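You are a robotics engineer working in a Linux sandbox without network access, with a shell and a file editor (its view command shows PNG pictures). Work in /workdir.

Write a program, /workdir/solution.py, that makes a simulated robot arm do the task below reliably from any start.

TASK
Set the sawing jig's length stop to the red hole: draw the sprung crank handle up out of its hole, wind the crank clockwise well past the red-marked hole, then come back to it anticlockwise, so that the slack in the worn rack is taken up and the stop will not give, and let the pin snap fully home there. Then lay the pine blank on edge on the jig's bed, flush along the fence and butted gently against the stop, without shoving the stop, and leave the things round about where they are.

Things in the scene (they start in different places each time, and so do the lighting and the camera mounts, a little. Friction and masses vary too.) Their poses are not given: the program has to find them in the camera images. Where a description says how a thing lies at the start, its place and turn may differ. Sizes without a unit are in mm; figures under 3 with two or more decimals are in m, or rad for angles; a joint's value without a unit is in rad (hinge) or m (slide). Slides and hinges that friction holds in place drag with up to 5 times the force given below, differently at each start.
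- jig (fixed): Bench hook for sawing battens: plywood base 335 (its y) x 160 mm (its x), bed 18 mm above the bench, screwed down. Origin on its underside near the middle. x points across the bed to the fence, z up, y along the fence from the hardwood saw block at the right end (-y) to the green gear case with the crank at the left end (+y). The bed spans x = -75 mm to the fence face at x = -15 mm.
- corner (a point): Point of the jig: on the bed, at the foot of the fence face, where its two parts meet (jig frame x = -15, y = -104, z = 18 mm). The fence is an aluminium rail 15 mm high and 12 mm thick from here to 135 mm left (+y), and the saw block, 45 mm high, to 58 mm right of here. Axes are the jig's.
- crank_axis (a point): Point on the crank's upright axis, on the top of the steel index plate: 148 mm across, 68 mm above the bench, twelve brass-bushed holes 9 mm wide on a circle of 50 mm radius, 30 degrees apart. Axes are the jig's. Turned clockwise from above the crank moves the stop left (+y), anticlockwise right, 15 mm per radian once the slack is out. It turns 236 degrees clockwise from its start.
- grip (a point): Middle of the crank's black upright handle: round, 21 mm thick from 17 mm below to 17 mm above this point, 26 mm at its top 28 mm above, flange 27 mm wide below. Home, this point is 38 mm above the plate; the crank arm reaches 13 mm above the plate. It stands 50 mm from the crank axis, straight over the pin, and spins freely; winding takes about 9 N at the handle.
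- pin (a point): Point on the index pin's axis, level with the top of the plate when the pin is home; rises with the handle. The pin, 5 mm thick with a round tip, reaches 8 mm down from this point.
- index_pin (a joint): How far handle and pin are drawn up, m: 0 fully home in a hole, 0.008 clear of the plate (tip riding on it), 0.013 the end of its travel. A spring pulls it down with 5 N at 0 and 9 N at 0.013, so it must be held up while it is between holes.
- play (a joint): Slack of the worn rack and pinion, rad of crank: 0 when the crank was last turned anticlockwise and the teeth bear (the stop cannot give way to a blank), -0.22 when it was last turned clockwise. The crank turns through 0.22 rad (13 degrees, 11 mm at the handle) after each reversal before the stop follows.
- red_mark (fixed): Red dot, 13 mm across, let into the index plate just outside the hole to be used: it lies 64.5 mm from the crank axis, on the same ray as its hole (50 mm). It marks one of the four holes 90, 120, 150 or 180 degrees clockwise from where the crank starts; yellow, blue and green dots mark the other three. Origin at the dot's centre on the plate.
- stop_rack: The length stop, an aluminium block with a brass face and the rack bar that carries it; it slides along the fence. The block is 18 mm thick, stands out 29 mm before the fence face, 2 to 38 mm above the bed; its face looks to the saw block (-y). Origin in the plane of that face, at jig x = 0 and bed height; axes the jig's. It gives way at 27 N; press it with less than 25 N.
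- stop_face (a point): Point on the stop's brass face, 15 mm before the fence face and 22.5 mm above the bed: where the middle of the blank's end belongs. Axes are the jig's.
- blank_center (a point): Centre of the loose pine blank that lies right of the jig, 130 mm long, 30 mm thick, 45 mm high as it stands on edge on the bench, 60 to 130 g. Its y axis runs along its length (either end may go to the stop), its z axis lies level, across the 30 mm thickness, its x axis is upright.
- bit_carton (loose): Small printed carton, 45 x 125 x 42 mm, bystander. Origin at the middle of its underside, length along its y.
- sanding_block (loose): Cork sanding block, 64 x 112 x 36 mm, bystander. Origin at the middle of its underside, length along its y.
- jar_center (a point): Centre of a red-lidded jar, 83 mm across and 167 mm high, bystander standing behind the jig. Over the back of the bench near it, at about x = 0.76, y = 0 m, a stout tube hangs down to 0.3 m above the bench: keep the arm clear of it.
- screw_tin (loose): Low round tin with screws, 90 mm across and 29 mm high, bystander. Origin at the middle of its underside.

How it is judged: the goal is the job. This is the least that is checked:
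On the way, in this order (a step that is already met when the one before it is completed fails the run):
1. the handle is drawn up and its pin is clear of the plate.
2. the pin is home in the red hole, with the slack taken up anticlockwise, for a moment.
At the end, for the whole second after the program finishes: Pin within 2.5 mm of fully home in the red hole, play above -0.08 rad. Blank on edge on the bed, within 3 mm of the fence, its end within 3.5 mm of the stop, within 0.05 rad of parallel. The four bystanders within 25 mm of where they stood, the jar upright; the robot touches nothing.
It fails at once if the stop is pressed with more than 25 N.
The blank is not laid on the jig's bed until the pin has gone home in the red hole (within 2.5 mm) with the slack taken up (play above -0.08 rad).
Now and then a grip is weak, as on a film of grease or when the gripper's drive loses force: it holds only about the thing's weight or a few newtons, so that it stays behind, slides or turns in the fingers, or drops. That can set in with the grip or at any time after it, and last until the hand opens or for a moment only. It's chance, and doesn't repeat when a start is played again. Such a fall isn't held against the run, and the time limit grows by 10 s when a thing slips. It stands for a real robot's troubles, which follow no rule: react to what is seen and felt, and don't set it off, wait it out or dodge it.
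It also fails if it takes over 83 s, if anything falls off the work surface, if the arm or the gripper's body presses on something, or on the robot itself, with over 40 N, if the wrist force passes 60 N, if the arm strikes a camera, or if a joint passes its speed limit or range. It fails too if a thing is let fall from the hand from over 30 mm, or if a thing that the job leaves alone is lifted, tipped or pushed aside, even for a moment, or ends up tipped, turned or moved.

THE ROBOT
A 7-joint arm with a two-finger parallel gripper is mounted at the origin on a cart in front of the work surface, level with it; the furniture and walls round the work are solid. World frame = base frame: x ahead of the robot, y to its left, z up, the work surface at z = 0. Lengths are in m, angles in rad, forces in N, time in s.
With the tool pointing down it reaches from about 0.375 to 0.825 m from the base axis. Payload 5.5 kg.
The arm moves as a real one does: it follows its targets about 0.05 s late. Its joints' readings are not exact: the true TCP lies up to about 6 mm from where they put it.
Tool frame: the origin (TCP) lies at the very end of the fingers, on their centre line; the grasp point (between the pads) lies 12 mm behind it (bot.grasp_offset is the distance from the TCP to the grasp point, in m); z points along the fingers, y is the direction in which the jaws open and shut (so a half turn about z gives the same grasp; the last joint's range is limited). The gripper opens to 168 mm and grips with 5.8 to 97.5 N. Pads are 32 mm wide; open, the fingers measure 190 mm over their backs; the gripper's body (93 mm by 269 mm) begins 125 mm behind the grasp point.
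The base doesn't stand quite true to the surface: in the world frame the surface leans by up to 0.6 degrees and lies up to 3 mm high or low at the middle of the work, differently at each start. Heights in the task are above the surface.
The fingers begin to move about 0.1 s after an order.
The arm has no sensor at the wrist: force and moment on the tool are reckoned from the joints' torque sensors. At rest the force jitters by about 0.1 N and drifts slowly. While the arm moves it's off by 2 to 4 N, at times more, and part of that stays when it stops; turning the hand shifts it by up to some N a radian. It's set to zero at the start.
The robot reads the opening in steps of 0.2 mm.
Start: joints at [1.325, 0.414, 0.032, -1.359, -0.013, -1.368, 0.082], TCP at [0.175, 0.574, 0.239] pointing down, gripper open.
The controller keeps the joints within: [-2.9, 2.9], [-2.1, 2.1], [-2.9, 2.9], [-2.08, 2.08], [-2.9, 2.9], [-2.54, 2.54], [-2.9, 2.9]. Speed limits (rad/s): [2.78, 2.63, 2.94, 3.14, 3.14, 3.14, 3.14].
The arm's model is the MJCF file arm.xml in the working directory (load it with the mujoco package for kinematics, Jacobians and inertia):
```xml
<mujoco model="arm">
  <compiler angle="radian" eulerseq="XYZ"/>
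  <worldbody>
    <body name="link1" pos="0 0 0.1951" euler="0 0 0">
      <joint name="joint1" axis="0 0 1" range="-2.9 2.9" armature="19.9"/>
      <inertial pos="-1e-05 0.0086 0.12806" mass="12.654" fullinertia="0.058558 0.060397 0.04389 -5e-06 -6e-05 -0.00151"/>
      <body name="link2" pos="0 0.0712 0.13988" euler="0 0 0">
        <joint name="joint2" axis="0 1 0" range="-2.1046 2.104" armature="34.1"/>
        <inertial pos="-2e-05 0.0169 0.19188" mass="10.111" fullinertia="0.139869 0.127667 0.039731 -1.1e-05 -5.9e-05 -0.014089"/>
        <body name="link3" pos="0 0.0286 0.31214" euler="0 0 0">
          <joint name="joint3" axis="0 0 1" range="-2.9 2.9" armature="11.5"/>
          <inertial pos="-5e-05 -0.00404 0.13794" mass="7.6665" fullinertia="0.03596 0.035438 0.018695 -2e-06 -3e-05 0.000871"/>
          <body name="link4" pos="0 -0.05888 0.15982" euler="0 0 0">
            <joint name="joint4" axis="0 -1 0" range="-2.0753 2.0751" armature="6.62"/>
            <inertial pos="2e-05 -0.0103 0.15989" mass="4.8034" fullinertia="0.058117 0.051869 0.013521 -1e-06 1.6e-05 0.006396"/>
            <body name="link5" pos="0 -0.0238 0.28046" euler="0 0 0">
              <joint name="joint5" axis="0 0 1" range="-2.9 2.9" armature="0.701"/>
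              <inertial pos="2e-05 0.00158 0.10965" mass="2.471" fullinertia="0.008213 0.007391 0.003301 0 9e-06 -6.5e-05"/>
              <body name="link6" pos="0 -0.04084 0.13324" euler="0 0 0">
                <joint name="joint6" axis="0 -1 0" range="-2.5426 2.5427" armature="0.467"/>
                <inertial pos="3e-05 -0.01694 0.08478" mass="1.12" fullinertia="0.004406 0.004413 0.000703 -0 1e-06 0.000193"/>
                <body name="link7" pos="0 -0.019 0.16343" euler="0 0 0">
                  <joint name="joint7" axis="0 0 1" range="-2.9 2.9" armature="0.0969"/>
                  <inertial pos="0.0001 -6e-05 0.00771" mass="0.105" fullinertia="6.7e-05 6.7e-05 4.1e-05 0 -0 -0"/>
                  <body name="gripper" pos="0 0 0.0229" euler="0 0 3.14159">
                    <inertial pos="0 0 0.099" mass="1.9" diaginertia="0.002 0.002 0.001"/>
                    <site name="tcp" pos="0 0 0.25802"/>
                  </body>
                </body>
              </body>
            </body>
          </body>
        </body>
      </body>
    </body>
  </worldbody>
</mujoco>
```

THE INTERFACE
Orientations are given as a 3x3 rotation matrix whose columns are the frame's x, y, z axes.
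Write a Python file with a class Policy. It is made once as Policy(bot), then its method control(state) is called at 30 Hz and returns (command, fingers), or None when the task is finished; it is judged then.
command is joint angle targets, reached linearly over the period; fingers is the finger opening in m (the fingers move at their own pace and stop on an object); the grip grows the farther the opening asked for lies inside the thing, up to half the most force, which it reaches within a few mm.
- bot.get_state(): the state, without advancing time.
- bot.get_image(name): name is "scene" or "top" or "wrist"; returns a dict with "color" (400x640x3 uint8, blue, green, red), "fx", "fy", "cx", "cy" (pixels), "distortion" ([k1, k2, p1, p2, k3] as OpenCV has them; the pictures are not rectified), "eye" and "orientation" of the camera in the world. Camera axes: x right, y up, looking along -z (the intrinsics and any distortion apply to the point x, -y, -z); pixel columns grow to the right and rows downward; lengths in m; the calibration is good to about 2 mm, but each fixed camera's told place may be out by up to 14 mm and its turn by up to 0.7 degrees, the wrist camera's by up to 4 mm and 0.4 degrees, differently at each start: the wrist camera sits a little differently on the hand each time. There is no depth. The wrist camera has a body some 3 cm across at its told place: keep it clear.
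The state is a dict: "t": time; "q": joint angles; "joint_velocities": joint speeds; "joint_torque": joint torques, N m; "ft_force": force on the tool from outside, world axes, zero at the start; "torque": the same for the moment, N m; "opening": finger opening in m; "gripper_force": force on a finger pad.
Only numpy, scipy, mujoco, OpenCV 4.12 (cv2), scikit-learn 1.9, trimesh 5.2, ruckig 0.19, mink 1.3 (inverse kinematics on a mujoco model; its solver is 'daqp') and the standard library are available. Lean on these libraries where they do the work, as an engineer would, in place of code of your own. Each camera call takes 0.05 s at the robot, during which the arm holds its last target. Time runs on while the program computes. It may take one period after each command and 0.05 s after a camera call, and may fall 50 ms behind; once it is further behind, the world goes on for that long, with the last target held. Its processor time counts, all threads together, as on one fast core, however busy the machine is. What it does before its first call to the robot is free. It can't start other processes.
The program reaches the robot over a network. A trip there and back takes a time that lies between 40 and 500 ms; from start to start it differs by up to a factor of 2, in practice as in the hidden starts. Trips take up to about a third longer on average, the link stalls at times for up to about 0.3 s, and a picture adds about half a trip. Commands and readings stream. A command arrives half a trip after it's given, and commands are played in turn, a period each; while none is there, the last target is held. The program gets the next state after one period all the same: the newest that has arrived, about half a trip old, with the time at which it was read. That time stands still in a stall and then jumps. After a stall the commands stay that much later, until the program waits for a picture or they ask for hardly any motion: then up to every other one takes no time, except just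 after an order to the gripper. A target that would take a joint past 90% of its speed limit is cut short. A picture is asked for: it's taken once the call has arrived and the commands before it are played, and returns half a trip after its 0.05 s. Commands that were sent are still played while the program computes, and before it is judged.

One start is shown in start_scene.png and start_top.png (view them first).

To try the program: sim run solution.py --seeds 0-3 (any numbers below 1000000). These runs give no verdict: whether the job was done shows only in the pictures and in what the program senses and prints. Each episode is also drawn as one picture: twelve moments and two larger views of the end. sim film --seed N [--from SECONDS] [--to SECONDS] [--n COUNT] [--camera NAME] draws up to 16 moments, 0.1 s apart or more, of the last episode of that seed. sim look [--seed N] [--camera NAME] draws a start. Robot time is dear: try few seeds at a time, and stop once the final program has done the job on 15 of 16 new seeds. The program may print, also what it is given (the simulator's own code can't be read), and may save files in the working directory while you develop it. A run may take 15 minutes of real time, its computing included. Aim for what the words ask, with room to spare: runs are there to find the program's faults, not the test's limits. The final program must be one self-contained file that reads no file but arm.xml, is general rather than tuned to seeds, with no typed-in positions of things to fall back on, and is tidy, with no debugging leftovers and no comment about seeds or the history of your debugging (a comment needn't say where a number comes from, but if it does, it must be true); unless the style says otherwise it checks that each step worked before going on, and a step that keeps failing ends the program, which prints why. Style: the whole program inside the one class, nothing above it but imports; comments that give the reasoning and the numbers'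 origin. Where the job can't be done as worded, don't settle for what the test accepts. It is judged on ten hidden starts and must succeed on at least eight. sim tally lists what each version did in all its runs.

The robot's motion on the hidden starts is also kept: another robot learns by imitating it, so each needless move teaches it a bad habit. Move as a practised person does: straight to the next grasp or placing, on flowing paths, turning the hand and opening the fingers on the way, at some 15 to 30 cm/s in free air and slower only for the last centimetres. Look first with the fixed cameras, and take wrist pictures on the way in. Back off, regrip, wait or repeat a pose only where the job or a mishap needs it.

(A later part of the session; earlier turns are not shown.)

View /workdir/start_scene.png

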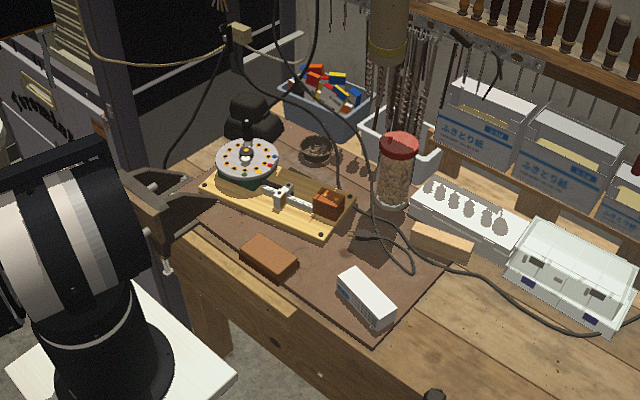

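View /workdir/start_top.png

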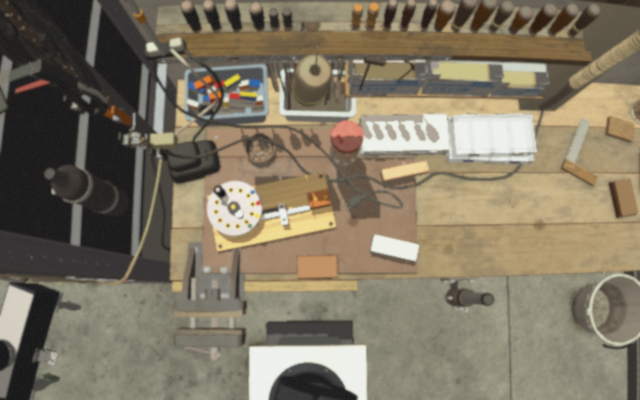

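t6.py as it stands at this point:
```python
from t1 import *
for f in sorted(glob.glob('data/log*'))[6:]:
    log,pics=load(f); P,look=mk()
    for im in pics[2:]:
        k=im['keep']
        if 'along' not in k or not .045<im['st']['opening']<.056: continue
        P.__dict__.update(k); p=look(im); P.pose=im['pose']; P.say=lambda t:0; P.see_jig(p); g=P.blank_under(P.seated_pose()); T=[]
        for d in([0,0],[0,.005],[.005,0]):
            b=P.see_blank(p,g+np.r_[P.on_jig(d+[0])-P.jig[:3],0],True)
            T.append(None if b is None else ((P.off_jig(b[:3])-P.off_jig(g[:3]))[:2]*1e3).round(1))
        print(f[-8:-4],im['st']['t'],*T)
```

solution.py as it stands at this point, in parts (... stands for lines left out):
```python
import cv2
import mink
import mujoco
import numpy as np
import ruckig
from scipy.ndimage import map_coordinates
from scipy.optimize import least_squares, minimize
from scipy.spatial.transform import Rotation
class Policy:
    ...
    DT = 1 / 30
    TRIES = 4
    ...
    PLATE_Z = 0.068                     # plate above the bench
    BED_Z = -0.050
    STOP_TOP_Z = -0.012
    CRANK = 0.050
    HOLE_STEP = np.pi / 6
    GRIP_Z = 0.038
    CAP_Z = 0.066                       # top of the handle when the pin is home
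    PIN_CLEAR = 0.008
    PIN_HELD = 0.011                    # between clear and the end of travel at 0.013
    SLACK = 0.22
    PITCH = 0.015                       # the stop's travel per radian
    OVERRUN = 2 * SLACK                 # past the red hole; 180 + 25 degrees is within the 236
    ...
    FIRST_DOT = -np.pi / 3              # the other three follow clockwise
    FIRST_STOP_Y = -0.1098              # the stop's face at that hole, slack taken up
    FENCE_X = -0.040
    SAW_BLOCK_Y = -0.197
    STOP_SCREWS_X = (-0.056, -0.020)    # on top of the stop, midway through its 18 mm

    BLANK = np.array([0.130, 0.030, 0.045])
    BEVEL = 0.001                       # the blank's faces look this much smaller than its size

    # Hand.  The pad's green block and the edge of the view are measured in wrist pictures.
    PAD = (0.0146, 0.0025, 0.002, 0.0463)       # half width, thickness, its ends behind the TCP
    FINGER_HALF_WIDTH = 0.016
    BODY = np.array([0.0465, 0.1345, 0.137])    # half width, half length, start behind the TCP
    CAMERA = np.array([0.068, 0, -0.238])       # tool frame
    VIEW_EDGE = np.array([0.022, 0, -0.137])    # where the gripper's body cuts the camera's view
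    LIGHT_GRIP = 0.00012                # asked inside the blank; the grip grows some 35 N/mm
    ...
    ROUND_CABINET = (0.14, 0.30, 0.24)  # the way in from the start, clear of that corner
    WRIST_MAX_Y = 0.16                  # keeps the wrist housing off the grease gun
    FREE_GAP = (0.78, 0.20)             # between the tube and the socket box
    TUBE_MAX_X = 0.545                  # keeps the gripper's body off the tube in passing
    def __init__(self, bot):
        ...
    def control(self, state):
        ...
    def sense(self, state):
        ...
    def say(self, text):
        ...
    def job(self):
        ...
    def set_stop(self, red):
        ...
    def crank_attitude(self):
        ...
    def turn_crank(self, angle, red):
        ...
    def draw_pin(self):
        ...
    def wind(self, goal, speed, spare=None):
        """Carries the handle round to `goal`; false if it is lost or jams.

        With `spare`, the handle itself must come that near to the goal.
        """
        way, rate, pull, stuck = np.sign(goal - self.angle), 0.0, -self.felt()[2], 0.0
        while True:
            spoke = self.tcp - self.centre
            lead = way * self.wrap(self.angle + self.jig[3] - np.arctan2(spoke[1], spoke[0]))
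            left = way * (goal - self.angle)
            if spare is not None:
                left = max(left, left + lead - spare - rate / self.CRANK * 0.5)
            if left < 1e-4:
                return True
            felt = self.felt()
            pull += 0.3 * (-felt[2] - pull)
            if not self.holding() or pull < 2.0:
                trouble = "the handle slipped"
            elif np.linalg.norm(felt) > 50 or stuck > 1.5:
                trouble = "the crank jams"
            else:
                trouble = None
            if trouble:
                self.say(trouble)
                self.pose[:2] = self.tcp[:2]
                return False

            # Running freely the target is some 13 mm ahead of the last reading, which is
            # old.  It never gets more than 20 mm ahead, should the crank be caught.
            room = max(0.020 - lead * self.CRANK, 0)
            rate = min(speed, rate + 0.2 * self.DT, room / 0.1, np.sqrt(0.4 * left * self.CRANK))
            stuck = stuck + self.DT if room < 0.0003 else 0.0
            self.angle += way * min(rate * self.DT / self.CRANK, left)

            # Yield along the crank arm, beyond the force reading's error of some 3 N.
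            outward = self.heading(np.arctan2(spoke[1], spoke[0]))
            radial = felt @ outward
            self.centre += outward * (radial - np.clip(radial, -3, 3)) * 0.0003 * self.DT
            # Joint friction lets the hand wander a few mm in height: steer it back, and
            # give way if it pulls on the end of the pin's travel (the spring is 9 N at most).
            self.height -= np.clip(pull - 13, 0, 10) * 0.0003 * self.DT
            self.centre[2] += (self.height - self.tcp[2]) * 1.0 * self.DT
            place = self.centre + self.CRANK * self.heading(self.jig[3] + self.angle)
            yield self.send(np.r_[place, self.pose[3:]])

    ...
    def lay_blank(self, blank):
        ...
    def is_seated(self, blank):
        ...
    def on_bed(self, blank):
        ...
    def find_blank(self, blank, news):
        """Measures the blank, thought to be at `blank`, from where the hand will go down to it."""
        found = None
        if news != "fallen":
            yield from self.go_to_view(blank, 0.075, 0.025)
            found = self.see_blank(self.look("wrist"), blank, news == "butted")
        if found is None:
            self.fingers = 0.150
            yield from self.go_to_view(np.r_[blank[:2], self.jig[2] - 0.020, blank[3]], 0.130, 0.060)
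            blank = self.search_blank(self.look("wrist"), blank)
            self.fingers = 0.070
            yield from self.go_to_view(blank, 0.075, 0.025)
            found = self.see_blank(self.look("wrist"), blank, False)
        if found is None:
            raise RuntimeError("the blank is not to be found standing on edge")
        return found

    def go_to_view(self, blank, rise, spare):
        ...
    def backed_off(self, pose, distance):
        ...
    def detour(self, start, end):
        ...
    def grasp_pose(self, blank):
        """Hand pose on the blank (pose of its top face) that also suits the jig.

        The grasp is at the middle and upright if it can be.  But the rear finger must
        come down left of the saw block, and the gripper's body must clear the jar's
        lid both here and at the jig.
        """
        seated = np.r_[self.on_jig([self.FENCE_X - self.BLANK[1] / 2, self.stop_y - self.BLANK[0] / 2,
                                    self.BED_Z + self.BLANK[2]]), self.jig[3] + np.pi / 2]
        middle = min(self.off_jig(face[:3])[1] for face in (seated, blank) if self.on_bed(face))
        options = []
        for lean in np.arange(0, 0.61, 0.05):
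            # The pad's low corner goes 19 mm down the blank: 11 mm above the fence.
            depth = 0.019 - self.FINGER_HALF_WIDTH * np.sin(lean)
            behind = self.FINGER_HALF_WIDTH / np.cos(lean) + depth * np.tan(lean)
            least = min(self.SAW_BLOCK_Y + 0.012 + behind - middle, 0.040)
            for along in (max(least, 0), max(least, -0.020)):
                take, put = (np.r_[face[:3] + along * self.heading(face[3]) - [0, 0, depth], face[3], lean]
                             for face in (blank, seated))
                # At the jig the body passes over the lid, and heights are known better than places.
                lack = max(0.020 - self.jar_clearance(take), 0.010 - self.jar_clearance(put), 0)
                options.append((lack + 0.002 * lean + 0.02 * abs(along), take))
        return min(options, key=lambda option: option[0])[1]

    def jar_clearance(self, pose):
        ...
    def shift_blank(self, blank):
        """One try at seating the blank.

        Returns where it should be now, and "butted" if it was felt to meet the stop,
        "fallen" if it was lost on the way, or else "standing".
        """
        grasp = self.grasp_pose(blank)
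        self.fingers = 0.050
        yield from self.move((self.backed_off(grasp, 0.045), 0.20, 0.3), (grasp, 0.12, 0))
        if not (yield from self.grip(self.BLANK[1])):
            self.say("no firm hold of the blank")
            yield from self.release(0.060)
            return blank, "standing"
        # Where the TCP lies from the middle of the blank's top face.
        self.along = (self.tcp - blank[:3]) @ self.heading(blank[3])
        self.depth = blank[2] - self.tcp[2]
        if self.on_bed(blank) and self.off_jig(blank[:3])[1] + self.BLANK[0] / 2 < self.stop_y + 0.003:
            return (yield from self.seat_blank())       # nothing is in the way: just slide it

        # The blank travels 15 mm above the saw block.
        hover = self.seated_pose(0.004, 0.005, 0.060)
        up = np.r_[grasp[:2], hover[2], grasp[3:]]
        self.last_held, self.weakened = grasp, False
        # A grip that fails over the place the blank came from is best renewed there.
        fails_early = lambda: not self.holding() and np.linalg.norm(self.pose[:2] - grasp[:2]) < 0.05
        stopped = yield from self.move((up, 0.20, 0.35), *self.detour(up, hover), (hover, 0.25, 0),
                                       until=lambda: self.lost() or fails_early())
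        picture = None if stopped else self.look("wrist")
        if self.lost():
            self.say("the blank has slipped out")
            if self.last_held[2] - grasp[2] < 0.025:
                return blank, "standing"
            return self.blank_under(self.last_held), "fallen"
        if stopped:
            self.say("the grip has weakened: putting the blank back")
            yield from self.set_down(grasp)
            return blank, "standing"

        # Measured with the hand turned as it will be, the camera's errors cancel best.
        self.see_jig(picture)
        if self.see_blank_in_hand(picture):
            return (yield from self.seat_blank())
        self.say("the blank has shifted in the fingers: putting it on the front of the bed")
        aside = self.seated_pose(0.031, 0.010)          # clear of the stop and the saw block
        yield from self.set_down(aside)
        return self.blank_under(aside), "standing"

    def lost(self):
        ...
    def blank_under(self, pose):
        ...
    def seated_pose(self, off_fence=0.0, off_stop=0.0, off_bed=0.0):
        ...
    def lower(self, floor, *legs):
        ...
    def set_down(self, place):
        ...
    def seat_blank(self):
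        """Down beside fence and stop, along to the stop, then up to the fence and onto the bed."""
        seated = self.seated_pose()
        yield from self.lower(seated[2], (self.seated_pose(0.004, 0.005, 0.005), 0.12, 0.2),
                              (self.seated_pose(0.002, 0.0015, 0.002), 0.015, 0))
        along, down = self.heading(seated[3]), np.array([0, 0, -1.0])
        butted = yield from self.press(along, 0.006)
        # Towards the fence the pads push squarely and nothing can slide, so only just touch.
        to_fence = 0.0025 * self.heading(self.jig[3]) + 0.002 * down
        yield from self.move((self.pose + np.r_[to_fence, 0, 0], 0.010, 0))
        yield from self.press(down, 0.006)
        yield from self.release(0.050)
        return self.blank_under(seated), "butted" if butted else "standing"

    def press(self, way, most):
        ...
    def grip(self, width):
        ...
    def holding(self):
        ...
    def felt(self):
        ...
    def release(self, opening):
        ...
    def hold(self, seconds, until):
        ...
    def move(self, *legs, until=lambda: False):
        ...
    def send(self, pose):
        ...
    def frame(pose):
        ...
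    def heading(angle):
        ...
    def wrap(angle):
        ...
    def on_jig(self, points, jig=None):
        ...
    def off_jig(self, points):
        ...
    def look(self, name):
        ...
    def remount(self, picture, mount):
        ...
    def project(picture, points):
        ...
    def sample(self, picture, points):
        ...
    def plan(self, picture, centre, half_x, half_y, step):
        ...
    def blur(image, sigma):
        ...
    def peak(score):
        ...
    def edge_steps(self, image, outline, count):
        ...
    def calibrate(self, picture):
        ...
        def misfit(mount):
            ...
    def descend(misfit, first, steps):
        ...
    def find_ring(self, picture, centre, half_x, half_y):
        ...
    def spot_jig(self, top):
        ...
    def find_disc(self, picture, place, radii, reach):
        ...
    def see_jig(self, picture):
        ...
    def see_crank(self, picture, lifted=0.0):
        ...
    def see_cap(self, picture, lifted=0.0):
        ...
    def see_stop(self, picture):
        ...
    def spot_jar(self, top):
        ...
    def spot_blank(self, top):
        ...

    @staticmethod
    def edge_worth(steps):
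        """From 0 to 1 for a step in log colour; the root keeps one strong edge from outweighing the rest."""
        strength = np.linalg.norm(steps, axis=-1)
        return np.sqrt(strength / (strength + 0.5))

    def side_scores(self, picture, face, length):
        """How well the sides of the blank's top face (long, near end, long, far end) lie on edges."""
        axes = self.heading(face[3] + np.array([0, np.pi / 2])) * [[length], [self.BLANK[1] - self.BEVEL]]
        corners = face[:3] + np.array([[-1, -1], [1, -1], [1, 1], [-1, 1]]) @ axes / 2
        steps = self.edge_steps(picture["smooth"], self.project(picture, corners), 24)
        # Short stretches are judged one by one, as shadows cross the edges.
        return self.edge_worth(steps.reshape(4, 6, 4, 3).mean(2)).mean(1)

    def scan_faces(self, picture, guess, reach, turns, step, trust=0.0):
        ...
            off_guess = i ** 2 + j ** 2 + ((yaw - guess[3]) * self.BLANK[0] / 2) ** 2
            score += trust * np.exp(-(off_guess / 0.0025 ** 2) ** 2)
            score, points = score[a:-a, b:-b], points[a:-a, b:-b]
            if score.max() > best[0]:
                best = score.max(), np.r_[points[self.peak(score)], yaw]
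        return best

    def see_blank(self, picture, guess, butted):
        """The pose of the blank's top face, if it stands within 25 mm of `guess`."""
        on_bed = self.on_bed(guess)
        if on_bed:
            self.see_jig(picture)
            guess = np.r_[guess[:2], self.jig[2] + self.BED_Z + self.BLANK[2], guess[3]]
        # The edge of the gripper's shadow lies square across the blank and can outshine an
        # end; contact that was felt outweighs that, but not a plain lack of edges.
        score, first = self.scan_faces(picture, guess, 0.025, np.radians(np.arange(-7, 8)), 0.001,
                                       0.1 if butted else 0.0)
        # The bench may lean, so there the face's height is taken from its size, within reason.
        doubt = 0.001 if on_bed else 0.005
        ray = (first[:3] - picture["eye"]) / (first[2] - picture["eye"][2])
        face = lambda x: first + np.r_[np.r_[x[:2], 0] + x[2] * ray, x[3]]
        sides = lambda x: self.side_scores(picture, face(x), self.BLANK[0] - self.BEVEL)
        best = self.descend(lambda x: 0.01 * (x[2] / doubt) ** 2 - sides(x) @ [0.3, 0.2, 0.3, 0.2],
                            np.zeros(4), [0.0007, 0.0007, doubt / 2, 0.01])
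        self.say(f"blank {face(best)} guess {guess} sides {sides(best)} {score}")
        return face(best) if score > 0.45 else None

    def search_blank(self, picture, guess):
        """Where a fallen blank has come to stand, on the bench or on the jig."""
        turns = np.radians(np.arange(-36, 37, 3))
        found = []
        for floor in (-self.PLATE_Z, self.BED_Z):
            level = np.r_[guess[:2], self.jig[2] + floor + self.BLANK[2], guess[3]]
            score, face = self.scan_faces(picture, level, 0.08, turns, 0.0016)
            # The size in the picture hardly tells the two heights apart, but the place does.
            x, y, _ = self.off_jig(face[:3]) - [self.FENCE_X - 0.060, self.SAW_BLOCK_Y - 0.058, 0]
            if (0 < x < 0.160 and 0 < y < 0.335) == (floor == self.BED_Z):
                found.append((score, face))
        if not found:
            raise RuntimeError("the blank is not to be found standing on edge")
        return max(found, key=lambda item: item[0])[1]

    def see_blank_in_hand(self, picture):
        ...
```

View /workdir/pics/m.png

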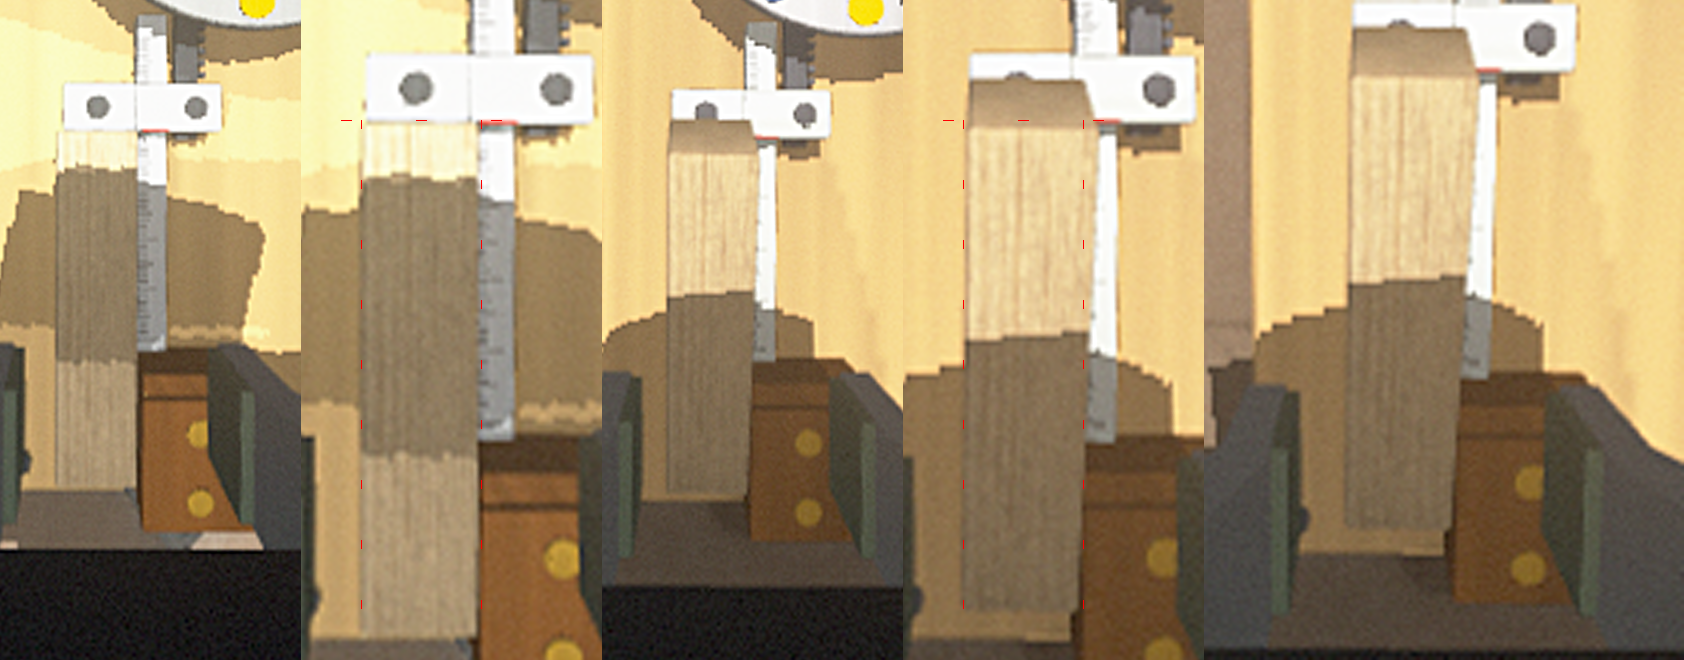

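```bash
cd /workdir; python - <<'E'
exec(open('ed.py').read())
rep("    BEVEL = 0.001 ","    RUN_UP = 0.012                      # from the stop on the way down: room for a blank that has turned in the pads\n    BEVEL = 0.001 ")
rep("self.SAW_BLOCK_Y + 0.012 + behind","self.SAW_BLOCK_Y + 0.005 + self.RUN_UP + behind")
rep("middle = min(self.off_jig(face[:3])[1] for face in (seated, blank) if self.on_bed(face))","""middle = self.off_jig(seated[:3])[1] - self.RUN_UP
        if self.on_bed(blank):
            middle = min(middle, self.off_jig(blank[:3])[1])""")
rep("self.SAW_BLOCK_Y + 0.005 + self.RUN_UP + behind","self.SAW_BLOCK_Y + 0.005 + behind")
rep("hover = self.seated_pose(0.004, 0.005, 0.060)","hover = self.seated_pose(0.004, self.RUN_UP, 0.060)")
rep('''(self.seated_pose(0.004, 0.005, 0.005), 0.12, 0.2),
                              (self.seated_pose(0.002, 0.0015, 0.002), 0.015, 0))''','''(self.seated_pose(0.004, self.RUN_UP, 0.003), 0.12, 0.15),
                              (self.seated_pose(0.002, 0.002, 0.002), 0.025, 0.05))''')
rep("butted = yield from self.press(along, 0.006)","butted = yield from self.press(along, 0.0065)")
rep('''    def side_scores(self, picture, face, length):''','''    def side_scores(self, picture, face, length, near_rise=0.0):''')
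rep('''        steps = self.edge_steps(picture["smooth"], self.project(picture, corners), 24)''','''        corners[1:3, 2] += near_rise
        steps = self.edge_steps(picture["smooth"], self.project(picture, corners), 24)''')
between("        # The bench may lean, so there","    def search_blank",'''        if score < least:
            return None
        # The bench may lean, so there the face's height is taken from its size, within reason.
        doubt = 0.001 if on_bed else 0.005
        ray = (first[:3] - picture["eye"]) / (first[2] - picture["eye"][2])
        face = lambda x: first + np.r_[np.r_[x[:2], 0] + x[2] * ray, x[3]]

        def fit(near_rise):
            sides = lambda x: self.side_scores(picture, face(x), self.BLANK[0] - self.BEVEL, near_rise)
            best = self.descend(lambda x: 0.01 * (x[2] / doubt) ** 2 - sides(x) @ [0.3, 0.2, 0.3, 0.2],
                                np.zeros(4), [0.0007, 0.0007, doubt / 2, 0.01])
            return face(best), sides(best)[[0, 2]].mean()

        level, support = fit(0.0)
        self.say(f"blank {level} guess {guess} {support} {score}")
        if on_bed:
            # Lodged on top of the stop it seems nearly in place, but widens towards that end.
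            lodged, better = fit(self.STOP_TOP_Z - self.BED_Z)
            self.dbg=(round(support,2),round(better,2))
            if better > support + 0.05:
                return lodged + [0, 0, (self.STOP_TOP_Z - self.BED_Z) / 2, 0]
        return level

''')
rep("def see_blank(self, picture, guess, butted):","def see_blank(self, picture, guess, butted=False, least=0.45):")
rep('''found = self.see_blank(self.look("wrist"), blank, False)''','''# A blank on its side, or a patch of the bed, scores up to 0.5.
            found = self.see_blank(self.look("wrist"), blank, least=0.54)''')
save()
E
sed -i 's/for d in(\[0,0\],\[0,.005\],\[.005,0\])/for d in([0,0],)/; s/,\*T)/,*T,getattr(P,"dbg",0))/' t6.py; python t6.py
```

```text
3892 24.9 [-0.2  0.2] (np.float32(0.72), np.float32(0.67))
5336 23.5167 [ 0.6 -1. ] (np.float32(0.72), np.float32(0.66))
5336 29.725 [0.7 1.3] (np.float32(0.73), np.float32(0.66))
5336 34.8333 [ 0.7 -1.6] (np.float32(0.73), np.float32(0.67))
5355 19.3917 None 0
5355 27.5417 [-1.4  1. ] (np.float32(0.55), np.float32(0.53))
7348 24.1583 [0.2 0.9] (np.float32(0.6), np.float32(0.57))
8980 24.4917 [0.6 0.7] (np.float32(0.73), np.float32(0.67))
4580 25.8417 [0.5 1.1] (np.float32(0.63), np.float32(0.6))
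9496 24.05 [0.4 0.6] (np.float32(0.68), np.float32(0.64))
4529 24.85 [0.9 0.9] (np.float32(0.69), np.float32(0.66))
1229 29.9583 [-2.6  0. ] (np.float32(0.58), np.float32(0.51))
1229 35.3333 [-0.7  0.7] (np.float32(0.57), np.float32(0.58))
3204 32.3417 [-4.1 -8.1] (np.float32(0.34), np.float32(0.41))
3204 37.625 [1.  0.2] (np.float32(0.58), np.float32(0.5))
3204 43.125 [1.  0.1] (np.float32(0.59), np.float32(0.53))
3204 48.6083 [0.9 0. ] (np.float32(0.59), np.float32(0.54))
4074 28.7583 [ 0.7 -0. ] (np.float32(0.59), np.float32(0.56))
1443 30.7667 [0.7 0.4] (np.float32(0.65), np.float32(0.6))
5869 27.0 None 0
5869 36.125 [-0.3 -0.2] (np.float32(0.52), np.float32(0.58))
5869 41.9167 [ 1.1 -1. ] (np.float32(0.52), np.float32(0.57))
```

```bash
cd /workdir; python - <<'E'
exec(open('ed.py').read())
import re
s='\n'.join(l for l in s.split('\n') if not re.match(r'\s+(self\.say\(f"(blank \{level|in hand|cap |jig )|self\.dbg)',l))
rep("better > support + 0.05","better > support + 0.03")
between("            if not self.holding() or pull < 2.0:","            # Running freely",'''            if not self.holding() or pull < 2.0:
                self.say("the handle slipped")
                return False
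            if np.linalg.norm(felt[:2]) > 30 or stuck > 1.5:        # winding takes about 9 N
                self.say("the crank jams")
                return False

''')
save()
E
cat solution.py
```

```text
import cv2
import mink
import mujoco
import numpy as np
import ruckig
from scipy.ndimage import map_coordinates
from scipy.optimize import least_squares, minimize
from scipy.spatial.transform import Rotation


class Policy:
    """Sets the jig's length stop to the red hole, then lays the blank against it.

    The job is one generator (`job`) that yields a command each period.  The top
    camera says roughly where things are; the wrist camera, calibrated against the
    fingers, says exactly.  A hand pose is (x, y, z, yaw, lean): yaw is the heading
    of the tool's x axis (the camera's side), lean tips the wrist away from that
    heading about the jaw axis, so the pads stay upright.  A jig or blank pose is
    (x, y, z, yaw).  The jig's is that of the crank axis on top of the plate, and
    all points on the jig below are relative to it.
    """

    DT = 1 / 30
    TRIES = 4

    # Jig, from the task's description.
    PLATE_Z = 0.068                     # plate above the bench
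    BED_Z = -0.050
    STOP_TOP_Z = -0.012
    CRANK = 0.050
    HOLE_STEP = np.pi / 6
    GRIP_Z = 0.038
    CAP_Z = 0.066                       # top of the handle when the pin is home
    PIN_CLEAR = 0.008
    PIN_HELD = 0.011                    # between clear and the end of travel at 0.013
    SLACK = 0.22
    PITCH = 0.015                       # the stop's travel per radian
    OVERRUN = 2 * SLACK                 # past the red hole; 180 + 25 degrees is within the 236
    # Jig, measured in wrist pictures.
    FIRST_DOT = -np.pi / 3              # the other three follow clockwise
    FIRST_STOP_Y = -0.1098              # the stop's face at that hole, slack taken up
    FENCE_X = -0.040
    SAW_BLOCK_Y = -0.197
    STOP_SCREWS_X = (-0.056, -0.020)    # on top of the stop, midway through its 18 mm

    BLANK = np.array([0.130, 0.030, 0.045])
    RUN_UP = 0.012                      # from the stop on the way down: room for a blank that has turned in the pads
    BEVEL = 0.001                       # the blank's faces look this much smaller than its size

    # Hand.  The pad's green block and the edge of the view are measured in wrist pictures.
    PAD = (0.0146, 0.0025, 0.002, 0.0463)       # half width, thickness, its ends behind the TCP
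    FINGER_HALF_WIDTH = 0.016
    BODY = np.array([0.0465, 0.1345, 0.137])    # half width, half length, start behind the TCP
    CAMERA = np.array([0.068, 0, -0.238])       # tool frame
    VIEW_EDGE = np.array([0.022, 0, -0.137])    # where the gripper's body cuts the camera's view
    LIGHT_GRIP = 0.00012                # asked inside the blank; the grip grows some 35 N/mm

    # The room's fixtures, located in the fixed cameras' pictures.  A tall cabinet stands
    # left of the bench, its corner near (0.33, 0.41), with a grease gun and a socket
    # box on its side; the tube hangs at (0.76, 0).
    ROUND_CABINET = (0.14, 0.30, 0.24)  # the way in from the start, clear of that corner
    WRIST_MAX_Y = 0.16                  # keeps the wrist housing off the grease gun
    FREE_GAP = (0.78, 0.20)             # between the tube and the socket box
    TUBE_MAX_X = 0.545                  # keeps the gripper's body off the tube in passing

    def __init__(self, bot):
        self.bot = bot
        model = mujoco.MjModel.from_xml_path("arm.xml")
        self.target, self.actual = mink.Configuration(model), mink.Configuration(model)
        # Close to the base, where the elbow runs out of range, the hand tilts a little
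        # rather than miss its place.
        self.reach = mink.FrameTask("tcp", "site", position_cost=1.0, orientation_cost=0.1)
        # Holding joint 3 settles the redundancy and keeps the elbow up.
        self.elbow = mink.PostureTask(model, cost=[0, 0, 0.02, 0, 0, 0, 0])
        self.limits = [mink.ConfigurationLimit(model, min_distance_from_limits=0.02)]
        self.mount = np.zeros(4)
        self.pose = None
        self.steps = self.job()

    def control(self, state):
        self.sense(state)
        try:
            return next(self.steps, None)
        except RuntimeError as why:
            self.say(f"giving up: {why}")
            return None

    def sense(self, state):
        self.state = state
        self.actual.update(state["q"])
        hand = self.actual.get_transform_frame_to_world("tcp", "site")
        self.tcp, self.axes = hand.translation(), hand.rotation().as_matrix()
        self.force = np.asarray(state["ft_force"])

    def say(self, text):
        print(f"{self.state['t']:5.1f} s  {text}")

    # ------------------------------------------------------------------ the job

    def job(self):
        self.target.update(self.state["q"])
        self.elbow.set_target(self.state["q"])
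        self.pose = np.r_[self.tcp, np.arctan2(self.axes[1, 0], self.axes[0, 0]), 0.0]
        self.fingers = self.state["opening"]

        top = self.look("top")
        self.jig, red = self.spot_jig(top)
        blank, jar, rough = self.spot_blank(top), self.spot_jar(top), self.jig.copy()
        self.calibrate(self.look("wrist"))

        yield from self.set_stop(red)
        # The top camera is out by much the same amount all over the bench.
        shift = (self.jig - rough)[:3]
        self.jar = jar + shift
        yield from self.lay_blank(blank + np.r_[shift, 0])
        self.say("done")

    # ---------------------------------------------------------------- the crank

    def set_stop(self, red):
        """Winds past the hole at angle `red` (jig frame) and back into it."""
        above = self.CAP_Z + 0.032
        # Between the axis and the handle, and a little right, the whole plate is in view.
        start = self.FIRST_DOT + 3 * self.HOLE_STEP
        view = self.on_jig(0.025 * self.heading(start) + [0, -0.012, above])
        self.fingers = 0.110
        yield from self.move((np.r_[self.ROUND_CABINET, self.pose[3:]], 0.30, 0.7),
                             (np.r_[view, self.crank_attitude()], 0.30, 0))
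        picture = self.look("wrist")
        self.jig[:3] = self.find_ring(picture, self.jig[:3], 0.05, 0.05)[0]
        # The bench leans and the hand is not quite true, so the handle's top seems a
        # millimetre or so off its hole, the same way all round.  At the start it is home.
        slant = self.see_cap(picture) - self.CRANK * self.heading(start)
        self.slant = slant if np.linalg.norm(slant) < 0.003 else np.zeros(3)
        angle = self.see_crank(picture)

        for _ in range(self.TRIES + 1):
            wound = yield from self.turn_crank(angle, red)
            yield from self.release(0.070)
            legs = [(np.r_[self.pose[:2], self.jig[2] + above, self.pose[3:]], 0.20, 0.3)]
            if wound:
                # On the way to the blank, over the stop, the camera sees crank and stop together.
                over_stop = self.on_jig([self.FENCE_X, self.FIRST_STOP_Y, above])
                legs.append((np.r_[over_stop, self.pose[3:]], 0.25, 0))
            yield from self.move(*legs)
            picture = self.look("wrist")
            angle = self.see_crank(picture)
            off_hole = (angle - red) * self.CRANK
            # Within the hole's 2 mm of clearance nothing holds the sprung pin up.  With
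            # the slack still in, the stop would stand 3.3 mm farther left.
            if wound and abs(off_hole) < 0.0023:
                self.stop_y = self.see_stop(picture)
                off_mark = self.stop_y - self.FIRST_STOP_Y - self.PITCH * (self.FIRST_DOT - red)
                self.say(f"pin {off_hole * 1e3:+.1f} mm from the red hole's centre, "
                         f"stop {off_mark * 1e3:+.1f} mm from its mark")
                if off_mark < 0.0015:
                    return
            self.say("the stop is not set: taking the handle again")
        raise RuntimeError("the crank could not be set to the red hole")

    def crank_attitude(self):
        """Yaw and lean for winding.  The handle spins freely, so the hand keeps them all the way."""
        to_gap = self.FREE_GAP - self.jig[:2]
        # The long gripper body points into the gap; the wrist is 0.444 m up the tool axis,
        # and the handle starts up to 35 mm left of the crank's axis.
        return (np.pi / 2 + np.arctan2(to_gap[1], to_gap[0]),
                max(0.0, self.jig[1] + 0.035 - self.WRIST_MAX_Y) / 0.444)

    def turn_crank(self, angle, red):
        """Takes the handle at `angle` and brings it, still held, over the red hole."""
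        to_hole = angle - self.HOLE_STEP * round(angle / self.HOLE_STEP)
        raised = 0.0 if abs(to_hole) * self.CRANK < 0.003 else self.PIN_CLEAR
        handle = self.on_jig(self.CRANK * self.heading(angle) + self.slant)
        over = handle + [0, 0, self.CAP_Z + 0.018]
        grasp = handle + [0, 0, self.GRIP_Z + raised - self.bot.grasp_offset]
        self.fingers = 0.050
        yield from self.move((np.r_[over, self.crank_attitude()], 0.20, 0.3),
                             (np.r_[grasp, self.crank_attitude()], 0.12, 0))
        if not (yield from self.grip(0.026)):
            self.say("no firm hold of the handle")
            return False

        # From here the hand only has to repeat the handle's circle, wherever in the
        # pads the handle lies.
        self.centre = self.pose[:3] - self.CRANK * self.heading(self.jig[3] + angle)
        self.centre[2] = self.tcp[2] + self.PIN_HELD - raised
        self.height, self.angle = self.centre[2], angle
        if not (yield from self.draw_pin()):
            self.say("the handle did not come up")
            return False
        if angle > red - 0.75 * self.OVERRUN:
            if not (yield from self.wind(red - self.OVERRUN, 0.035, 0.25 * self.OVERRUN)):
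                return False

        # The arm gives under the drag, so the handle stops about 4.5 mm short of the
        # target.  Aim most of that beyond the hole, look, and go on by what is missing.
        # A little short is better than beyond: backing up would let the slack out again.
        aim = red - 0.0006 / self.CRANK
        goal = red + 0.0036 / self.CRANK
        for _ in range(self.TRIES):
            if not (yield from self.wind(goal, 0.030)):
                return False
            missing = aim - self.see_crank(self.look("wrist"), self.PIN_HELD)
            if missing * self.CRANK < 0.0011:
                return True
            if missing > self.OVERRUN / 2:
                break
            goal += missing
        self.say("the handle does not follow the hand")
        return False

    def draw_pin(self):
        """Lifts the handle; true once it is up and its spring is felt."""
        up = np.r_[self.pose[:2], self.height, self.pose[3:]]
        yield from self.move((up, 0.025, 0), until=lambda: self.felt()[2] < -20)
        yield from self.hold(1.5, until=lambda: self.tcp[2] > self.height - 0.0015
                             or self.felt()[2] < -20 or not self.holding())
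        return self.holding() and self.felt()[2] < -3

    def wind(self, goal, speed, spare=None):
        """Carries the handle round to `goal`; false if it is lost or jams.

        With `spare`, the handle itself must come that near to the goal.
        """
        way, rate, pull, stuck = np.sign(goal - self.angle), 0.0, -self.felt()[2], 0.0
        while True:
            spoke = self.tcp - self.centre
            lead = way * self.wrap(self.angle + self.jig[3] - np.arctan2(spoke[1], spoke[0]))
            left = way * (goal - self.angle)
            if spare is not None:
                left = max(left, left + lead - spare - rate / self.CRANK * 0.5)
            if left < 1e-4:
                return True
            felt = self.felt()
            pull += 0.3 * (-felt[2] - pull)
            if not self.holding() or pull < 2.0:
                self.say("the handle slipped")
                return False
            if np.linalg.norm(felt[:2]) > 30 or stuck > 1.5:        # winding takes about 9 N
                self.say("the crank jams")
                return False

            # Running freely the target is some 13 mm ahead of the last reading, which is
            # old.  It never gets more than 20 mm ahead, should the crank be caught.
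            room = max(0.020 - lead * self.CRANK, 0)
            rate = min(speed, rate + 0.2 * self.DT, room / 0.1, np.sqrt(0.4 * left * self.CRANK))
            stuck = stuck + self.DT if room < 0.0003 else 0.0
            self.angle += way * min(rate * self.DT / self.CRANK, left)

            # Yield along the crank arm, beyond the force reading's error of some 3 N.
            outward = self.heading(np.arctan2(spoke[1], spoke[0]))
            radial = felt @ outward
            self.centre += outward * (radial - np.clip(radial, -3, 3)) * 0.0003 * self.DT
            # Joint friction lets the hand wander a few mm in height: steer it back, and
            # give way if it pulls on the end of the pin's travel (the spring is 9 N at most).
            self.height -= np.clip(pull - 13, 0, 10) * 0.0003 * self.DT
            self.centre[2] += (self.height - self.tcp[2]) * 1.0 * self.DT
            place = self.centre + self.CRANK * self.heading(self.jig[3] + self.angle)
            yield self.send(np.r_[place, self.pose[3:]])

    # ---------------------------------------------------------------- the blank

    def lay_blank(self, blank):
        """Looks at the blank and moves it, until the look shows it seated."""
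        news = "standing"
        for tries_left in range(self.TRIES, -1, -1):
            blank = yield from self.find_blank(blank, news)
            if self.is_seated(blank):
                return
            if tries_left:
                blank, news = yield from self.shift_blank(blank)
        raise RuntimeError("the blank could not be laid against the stop")

    def is_seated(self, blank):
        if not self.on_bed(blank):
            return False
        x, y, _ = self.off_jig(blank[:3])
        off_fence = self.FENCE_X - x - self.BLANK[1] / 2
        off_stop = self.stop_y - y - self.BLANK[0] / 2
        askew = blank[3] - self.jig[3] - np.pi / 2
        self.say(f"blank {off_fence * 1e3:+.1f} mm from the fence, {off_stop * 1e3:+.1f} mm "
                 f"from the stop, {askew:+.3f} rad askew")
        # The pictures are good to about 1 mm.
        return abs(off_fence) < 0.002 and abs(off_stop) < 0.0022 and abs(askew) < 0.025

    def on_bed(self, blank):
        x, y, z = self.off_jig(blank[:3])
        return (self.FENCE_X - 0.060 < x < self.FENCE_X and self.SAW_BLOCK_Y - 0.058 < y < self.stop_y
                and abs(z - self.BED_Z - self.BLANK[2]) < 0.009)

    def find_blank(self, blank, news):
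        """Measures the blank, thought to be at `blank`, from where the hand will go down to it."""
        found = None
        if news != "fallen":
            yield from self.go_to_view(blank, 0.075, 0.025)
            found = self.see_blank(self.look("wrist"), blank, news == "butted")
        if found is None:
            self.fingers = 0.150
< truncated lines 299-656 >
...",
                        options=dict(initial_simplex=simplex, xatol=0.03, fatol=1.0, maxfev=250))
        return first + best.x * steps

    # ------------------------------------------------------------ seeing the jig

    def find_ring(self, picture, centre, half_x, half_y):
        """Centre of the twelve holes, and their angle up to a multiple of 30 degrees."""
        step = 0.002
        points, log = self.plan(picture, centre, half_x + self.CRANK, half_y + self.CRANK, step)
        # Hole and brass bush are both dark in blue; round the ring that is a twelfth harmonic.
        spots = np.clip(self.blur(log[..., 0], 4) - self.blur(log[..., 0], 1.5), -0.15, 0.15)
        x, y = np.mgrid[-30:31, -30:31] * step
        ring = np.exp(-0.5 * ((np.hypot(x, y) - self.CRANK) / 0.003) ** 2 + 12j * np.arctan2(y, x))
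        match = cv2.filter2D(spots, -1, ring.real) + 1j * cv2.filter2D(spots, -1, ring.imag)
        edge = round(self.CRANK / step)
        match, points = match[edge:-edge, edge:-edge], points[edge:-edge, edge:-edge]
        best = self.peak(np.abs(match))
        return points[best], np.angle(match[best]) / 12

    def spot_jig(self, top):
        """Rough pose of the jig, and the red hole's angle on it."""
        # The whole part of the bench that the arm reaches.
        centre, phase = self.find_ring(top, np.array([0.55, 0.0, self.PLATE_Z]), 0.2, 0.35)
        rays = phase - self.HOLE_STEP * np.arange(12)
        dots = centre + 0.0645 * self.heading(rays)
        tint = np.array([self.plan(top, dot, 0.002, 0.002, 0.002)[1].mean((0, 1)) for dot in dots])
        tint -= tint.mean(axis=1, keepdims=True)
        tint -= np.median(tint, axis=0)
        # The four dots are the most colourful run of four, and tell which way the jig faces.
        colourful = np.minimum(np.linalg.norm(tint, axis=1), 0.3)
        first = sum(np.roll(colourful, -k) for k in range(4)).argmax()
        redness = np.roll(tint[:, 2] - tint[:, 1], -first)[:4]
        if redness.max() < 0.25:
            raise RuntimeError("no index plate with a red dot in the top picture")
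        return (np.r_[centre, self.wrap(rays[first] - self.FIRST_DOT)],
                self.FIRST_DOT - self.HOLE_STEP * redness.argmax())

    def find_disc(self, picture, place, radii, reach):
        """A dark disc in a light ring within `reach` of `place`: its centre and match (-1 to 1)."""
        step, (inner, outer) = 0.0005, radii
        size = round(outer / step)
        radius = np.hypot(*np.mgrid[-size:size + 1, -size:size + 1]) * step
        core = 1 / (1 + np.exp((radius - inner) / 0.0003))
        ring = (1 - core) / (1 + np.exp((radius - outer) / 0.0003))
        template = (ring / ring.sum() - core / core.sum()).astype(np.float32)
        points, log = self.plan(picture, place, reach + outer, reach + outer, step)
        patch = log[..., 2].copy()
        for _ in range(2):
            match = cv2.matchTemplate(patch, template, cv2.TM_CCOEFF_NORMED)
            i, j = np.add(self.peak(match[1:-1, 1:-1]), 1)
            # A shadow across the disc would pull the match aside: flatten both shades.
            window = patch[i:i + len(core), j:j + len(core)]
            dark, light = np.percentile(window[core > 0.9], 70), np.percentile(window[ring > 0.7], 30)
            if light > dark + 0.2:
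                patch = np.clip(patch, dark, light)
        vertex = lambda a, b, c: np.clip(0.5 * (a - c) / min(a - 2 * b + c, -1e-6), -1, 1)
        fine = [vertex(*match[i - 1:i + 2, j]), vertex(*match[i, j - 1:j + 2]), 0]
        return points[i + size, j + size] + step * np.array(fine), match[i, j]

    def see_jig(self, picture):
        """Refits the jig's pose to the holes in a wrist picture; true if enough are seen."""
        holes = self.CRANK * self.heading(self.HOLE_STEP * np.arange(12))
        found = [self.find_disc(picture, hole, (0.0044, 0.0065), 0.005) for hole in self.on_jig(holes)]
        seen = np.array([match > 0.8 for _, match in found])
        if seen.sum() < 4:
            return False
        pixels = self.project(picture, np.array([place for place, _ in found])[seen])
        # The last pose counts as a weak measurement, for when only a short arc is in view.
        fit = least_squares(lambda jig: np.r_[(self.project(picture, self.on_jig(holes[seen], jig)) - pixels).ravel(),
                                              (jig - self.jig) * [0, 0, 50, 10]],
                            self.jig, loss="soft_l1", f_scale=0.3, x_scale=[1, 1, 1, 20])
        self.jig = fit.x
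        return True

    def see_crank(self, picture, lifted=0.0):
        """The crank's angle on the jig."""
        x, y, _ = self.see_cap(picture, lifted) - self.slant
        return self.wrap(np.arctan2(y, x) + np.pi / 2) - np.pi / 2

    def see_cap(self, picture, lifted=0.0):
        """The place on the plate under the white cap on the black handle."""
        if not self.see_jig(picture) and not lifted:
            raise RuntimeError("the wrist camera does not see the index plate")
        # The crank's travel, with a little to spare: from its start 236 degrees clockwise.
        angles = self.FIRST_DOT + np.radians(np.arange(100, -150, -2.0))
        caps = self.on_jig(self.CRANK * self.heading(angles) + [0, 0, self.CAP_Z + lifted])
        around = self.heading(np.arange(12) * np.pi / 6)
        level = lambda radius: self.sample(picture, caps[:, None] + radius * around).mean(2)
        contrast = level(0.002).mean(1) - np.sort(level(0.009), axis=1)[:, -3]
        negative = dict(picture, log=-picture["log"])
        cap, match = self.find_disc(negative, caps[contrast.argmax()], (0.005, 0.009), 0.004)
        if match < 0.6:
            raise RuntimeError("the wrist camera does not see the handle")
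        return self.off_jig(cap) * [1, 1, 0]

    def see_stop(self, picture):
        """Where the stop's face is along the fence, from the two dark screws on top of it."""
        ys = np.arange(self.SAW_BLOCK_Y + 0.060, -0.060, 0.001)
        around = self.heading(np.arange(12) * np.pi / 6)
        tracks = [self.on_jig([[x, y, self.STOP_TOP_Z] for y in ys]) for x in self.STOP_SCREWS_X]
        level = lambda track, radius: self.sample(picture, track[:, None] + radius * around).mean(2)
        contrast = sum(np.sort(level(track, 0.0065), axis=1)[:, 2] - level(track, 0.002).mean(1) for track in tracks)
        found = [self.find_disc(picture, track[contrast.argmax()], (0.004, 0.0065), 0.003) for track in tracks]
        screws = [self.off_jig(place)[1] for place, match in found if match > 0.6]
        if not screws:
            raise RuntimeError("the wrist camera does not see the stop")
        return np.mean(screws) - 0.009

    # ---------------------------------------------------------- seeing the blank

    def spot_jar(self, top):
        """Rough centre of the jar's red lid, behind the jig."""
        step = 0.003
        points, log = self.plan(top, np.r_[self.jig[0] + 0.15, self.jig[1] - 0.2, 0.167], 0.15, 0.25, step)
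        # Orange wood has as much green over blue as red over green; the lid has not.
        red = np.clip(log[..., 2] - 2 * log[..., 1] + log[..., 0], 0, 0.3)
        return points[self.peak(self.blur(red, 0.025 / step))]

    def spot_blank(self, top):
        """Rough pose of the blank's top face: a light, yellowish strip right of the jig."""
        step, best = 0.002, (0.0, None)
        points, log = self.plan(top, np.r_[self.jig[0] - 0.02, self.jig[1] - 0.38, self.BLANK[2]], 0.22, 0.24, step)
        pine = log[..., 1] - log[..., 0] + 0.25 * log.mean(2)
        yellow = (log[..., 1] + log[..., 2]) / 2 - log[..., 0] > 0.15
        allowed = self.off_jig(points)[..., 1] < self.SAW_BLOCK_Y - 0.058 - 0.03
        size = pine.shape[::-1]
        for turn in np.arange(-45, 46, 3.0):
            warp = cv2.getRotationMatrix2D((size[0] / 2, size[1] / 2), turn, 1)
            turned = cv2.warpAffine(pine, warp, size, borderMode=cv2.BORDER_REPLICATE)
            side, end = cv2.blur(turned, (21, 3)), cv2.blur(turned, (3, 11))
            at = lambda image, i, j: np.roll(image, (-i, -j), (0, 1))
            steps = [at(side, 5 * s, j) - at(side, 10 * s, j) for s in (-1, 1) for j in (-21, 0, 21)]
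            steps += [at(end, 0, 30 * s) - at(end, 0, 35 * s) for s in (-1, 1)]
            score = np.clip(steps, -0.2, 0.15).mean(0)
            score = cv2.warpAffine(score, warp, size, flags=cv2.WARP_INVERSE_MAP) * yellow * allowed
            if score.max() > best[0]:
                best = score.max(), np.r_[points[self.peak(score)], np.radians(90 - turn)]
        if best[0] < 0.08:
            raise RuntimeError("no blank in the top picture")
        return best[1]

    @staticmethod
    def edge_worth(steps):
        """From 0 to 1 for a step in log colour; the root keeps one strong edge from outweighing the rest."""
        strength = np.linalg.norm(steps, axis=-1)
        return np.sqrt(strength / (strength + 0.5))

    def side_scores(self, picture, face, length, near_rise=0.0):
        """How well the sides of the blank's top face (long, near end, long, far end) lie on edges."""
        axes = self.heading(face[3] + np.array([0, np.pi / 2])) * [[length], [self.BLANK[1] - self.BEVEL]]
        corners = face[:3] + np.array([[-1, -1], [1, -1], [1, 1], [-1, 1]]) @ axes / 2
        corners[1:3, 2] += near_rise
        steps = self.edge_steps(picture["smooth"], self.project(picture, corners), 24)
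        # Short stretches are judged one by one, as shadows cross the edges.
        return self.edge_worth(steps.reshape(4, 6, 4, 3).mean(2)).mean(1)

    def scan_faces(self, picture, guess, reach, turns, step, trust=0.0):
        """Best score and pose for the blank's top face within `reach` of `guess`.

        `trust` is added to the score of poses within about 2 mm of the guess.
        """
        half_length, half_width = (round((size - self.BEVEL) / 2 / step) for size in self.BLANK[:2])
        a, b = half_length + 2, half_width + 2
        n = round(reach / step)
        i, j = np.mgrid[-a - n:a + n + 1, -b - n:b + n + 1] * step
        stretch, best = round(0.015 / step), (0.0, guess)
        for yaw in guess[3] + turns:
            points = guess[:3] + i[..., None] * self.heading(yaw) + j[..., None] * self.heading(yaw + np.pi / 2)
            log = self.sample(picture, points)
            side = self.edge_worth(cv2.blur(np.roll(log, 1, 1) - np.roll(log, -1, 1), (1, stretch)))
            side = cv2.blur(side, (1, 2 * half_length - stretch))
            end = self.edge_worth(cv2.blur(np.roll(log, 1, 0) - np.roll(log, -1, 0), (2 * half_width - 3, 1)))
            end = cv2.dilate(end, np.ones((3, 1)))
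            sides = np.array([np.roll(side, half_width, 1), np.roll(side, -half_width, 1),
                              np.roll(end, half_length, 0), np.roll(end, -half_length, 0)])
            # Pine is yellow rather than grey or orange.
            yellow, red = log[..., 1] - log[..., 0], log[..., 2] - log[..., 1]
            pine = cv2.blur(np.float32((yellow > 0.1) & (red < 0.33)), (2 * half_width - 3, 2 * half_length - 3))
            score = (0.7 * np.tensordot([0.3, 0.3, 0.2, 0.2], sides, 1) + 0.3 * sides.min(0)) * pine
            off_guess = i ** 2 + j ** 2 + ((yaw - guess[3]) * self.BLANK[0] / 2) ** 2
            score += trust * np.exp(-(off_guess / 0.0025 ** 2) ** 2)
            score, points = score[a:-a, b:-b], points[a:-a, b:-b]
            if score.max() > best[0]:
                best = score.max(), np.r_[points[self.peak(score)], yaw]
        return best

    def see_blank(self, picture, guess, butted=False, least=0.45):
        """The pose of the blank's top face, if it stands within 25 mm of `guess`."""
        on_bed = self.on_bed(guess)
        if on_bed:
            self.see_jig(picture)
            guess = np.r_[guess[:2], self.jig[2] + self.BED_Z + self.BLANK[2], guess[3]]
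        # The edge of the gripper's shadow lies square across the blank and can outshine an
        # end; contact that was felt outweighs that, but not a plain lack of edges.
        score, first = self.scan_faces(picture, guess, 0.025, np.radians(np.arange(-7, 8)), 0.001,
                                       0.1 if butted else 0.0)
        if score < least:
            return None
        # The bench may lean, so there the face's height is taken from its size, within reason.
        doubt = 0.001 if on_bed else 0.005
        ray = (first[:3] - picture["eye"]) / (first[2] - picture["eye"][2])
        face = lambda x: first + np.r_[np.r_[x[:2], 0] + x[2] * ray, x[3]]

        def fit(near_rise):
            sides = lambda x: self.side_scores(picture, face(x), self.BLANK[0] - self.BEVEL, near_rise)
            best = self.descend(lambda x: 0.01 * (x[2] / doubt) ** 2 - sides(x) @ [0.3, 0.2, 0.3, 0.2],
                                np.zeros(4), [0.0007, 0.0007, doubt / 2, 0.01])
            return face(best), sides(best)[[0, 2]].mean()

        level, support = fit(0.0)
        if on_bed:
            # Lodged on top of the stop it seems nearly in place, but widens towards that end.
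            lodged, better = fit(self.STOP_TOP_Z - self.BED_Z)
            if better > support + 0.03:
                return lodged + [0, 0, (self.STOP_TOP_Z - self.BED_Z) / 2, 0]
        return level

    def search_blank(self, picture, guess):
        """Where a fallen blank has come to stand, on the bench or on the jig."""
        turns = np.radians(np.arange(-36, 37, 3))
        found = []
        for floor in (-self.PLATE_Z, self.BED_Z):
            level = np.r_[guess[:2], self.jig[2] + floor + self.BLANK[2], guess[3]]
            score, face = self.scan_faces(picture, level, 0.08, turns, 0.0016)
            # The size in the picture hardly tells the two heights apart, but the place does.
            x, y, _ = self.off_jig(face[:3]) - [self.FENCE_X - 0.060, self.SAW_BLOCK_Y - 0.058, 0]
            if (0 < x < 0.160 and 0 < y < 0.335) == (floor == self.BED_Z):
                found.append((score, face))
        if not found:
            raise RuntimeError("the blank is not to be found standing on edge")
        return max(found, key=lambda item: item[0])[1]

    def see_blank_in_hand(self, picture):
        """Whether the blank's near end is still where it was gripped."""
        part = 0.036                    # of its length, in plain view beyond the pads
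        yaw = self.pose[3]
        along = np.r_[self.heading(yaw), 0]
        face = self.blank_under(np.r_[self.tcp, yaw]) + along * (self.BLANK[0] - self.BEVEL - part) / 2
        # Pine against plywood can hide the end's edge, so it counts only after a weak grip.
        sides = [0, 1, 2] if self.weakened else [0, 2]
        weakest = max(self.side_scores(picture, face + along * shift + [0, 0, rise, 0], part)[sides].min()
                      for shift in np.linspace(-0.002, 0.002, 5) for rise in (-0.004, 0, 0.004))
        return weakest > 0.33           # wood grain alone scores about 0.25
```

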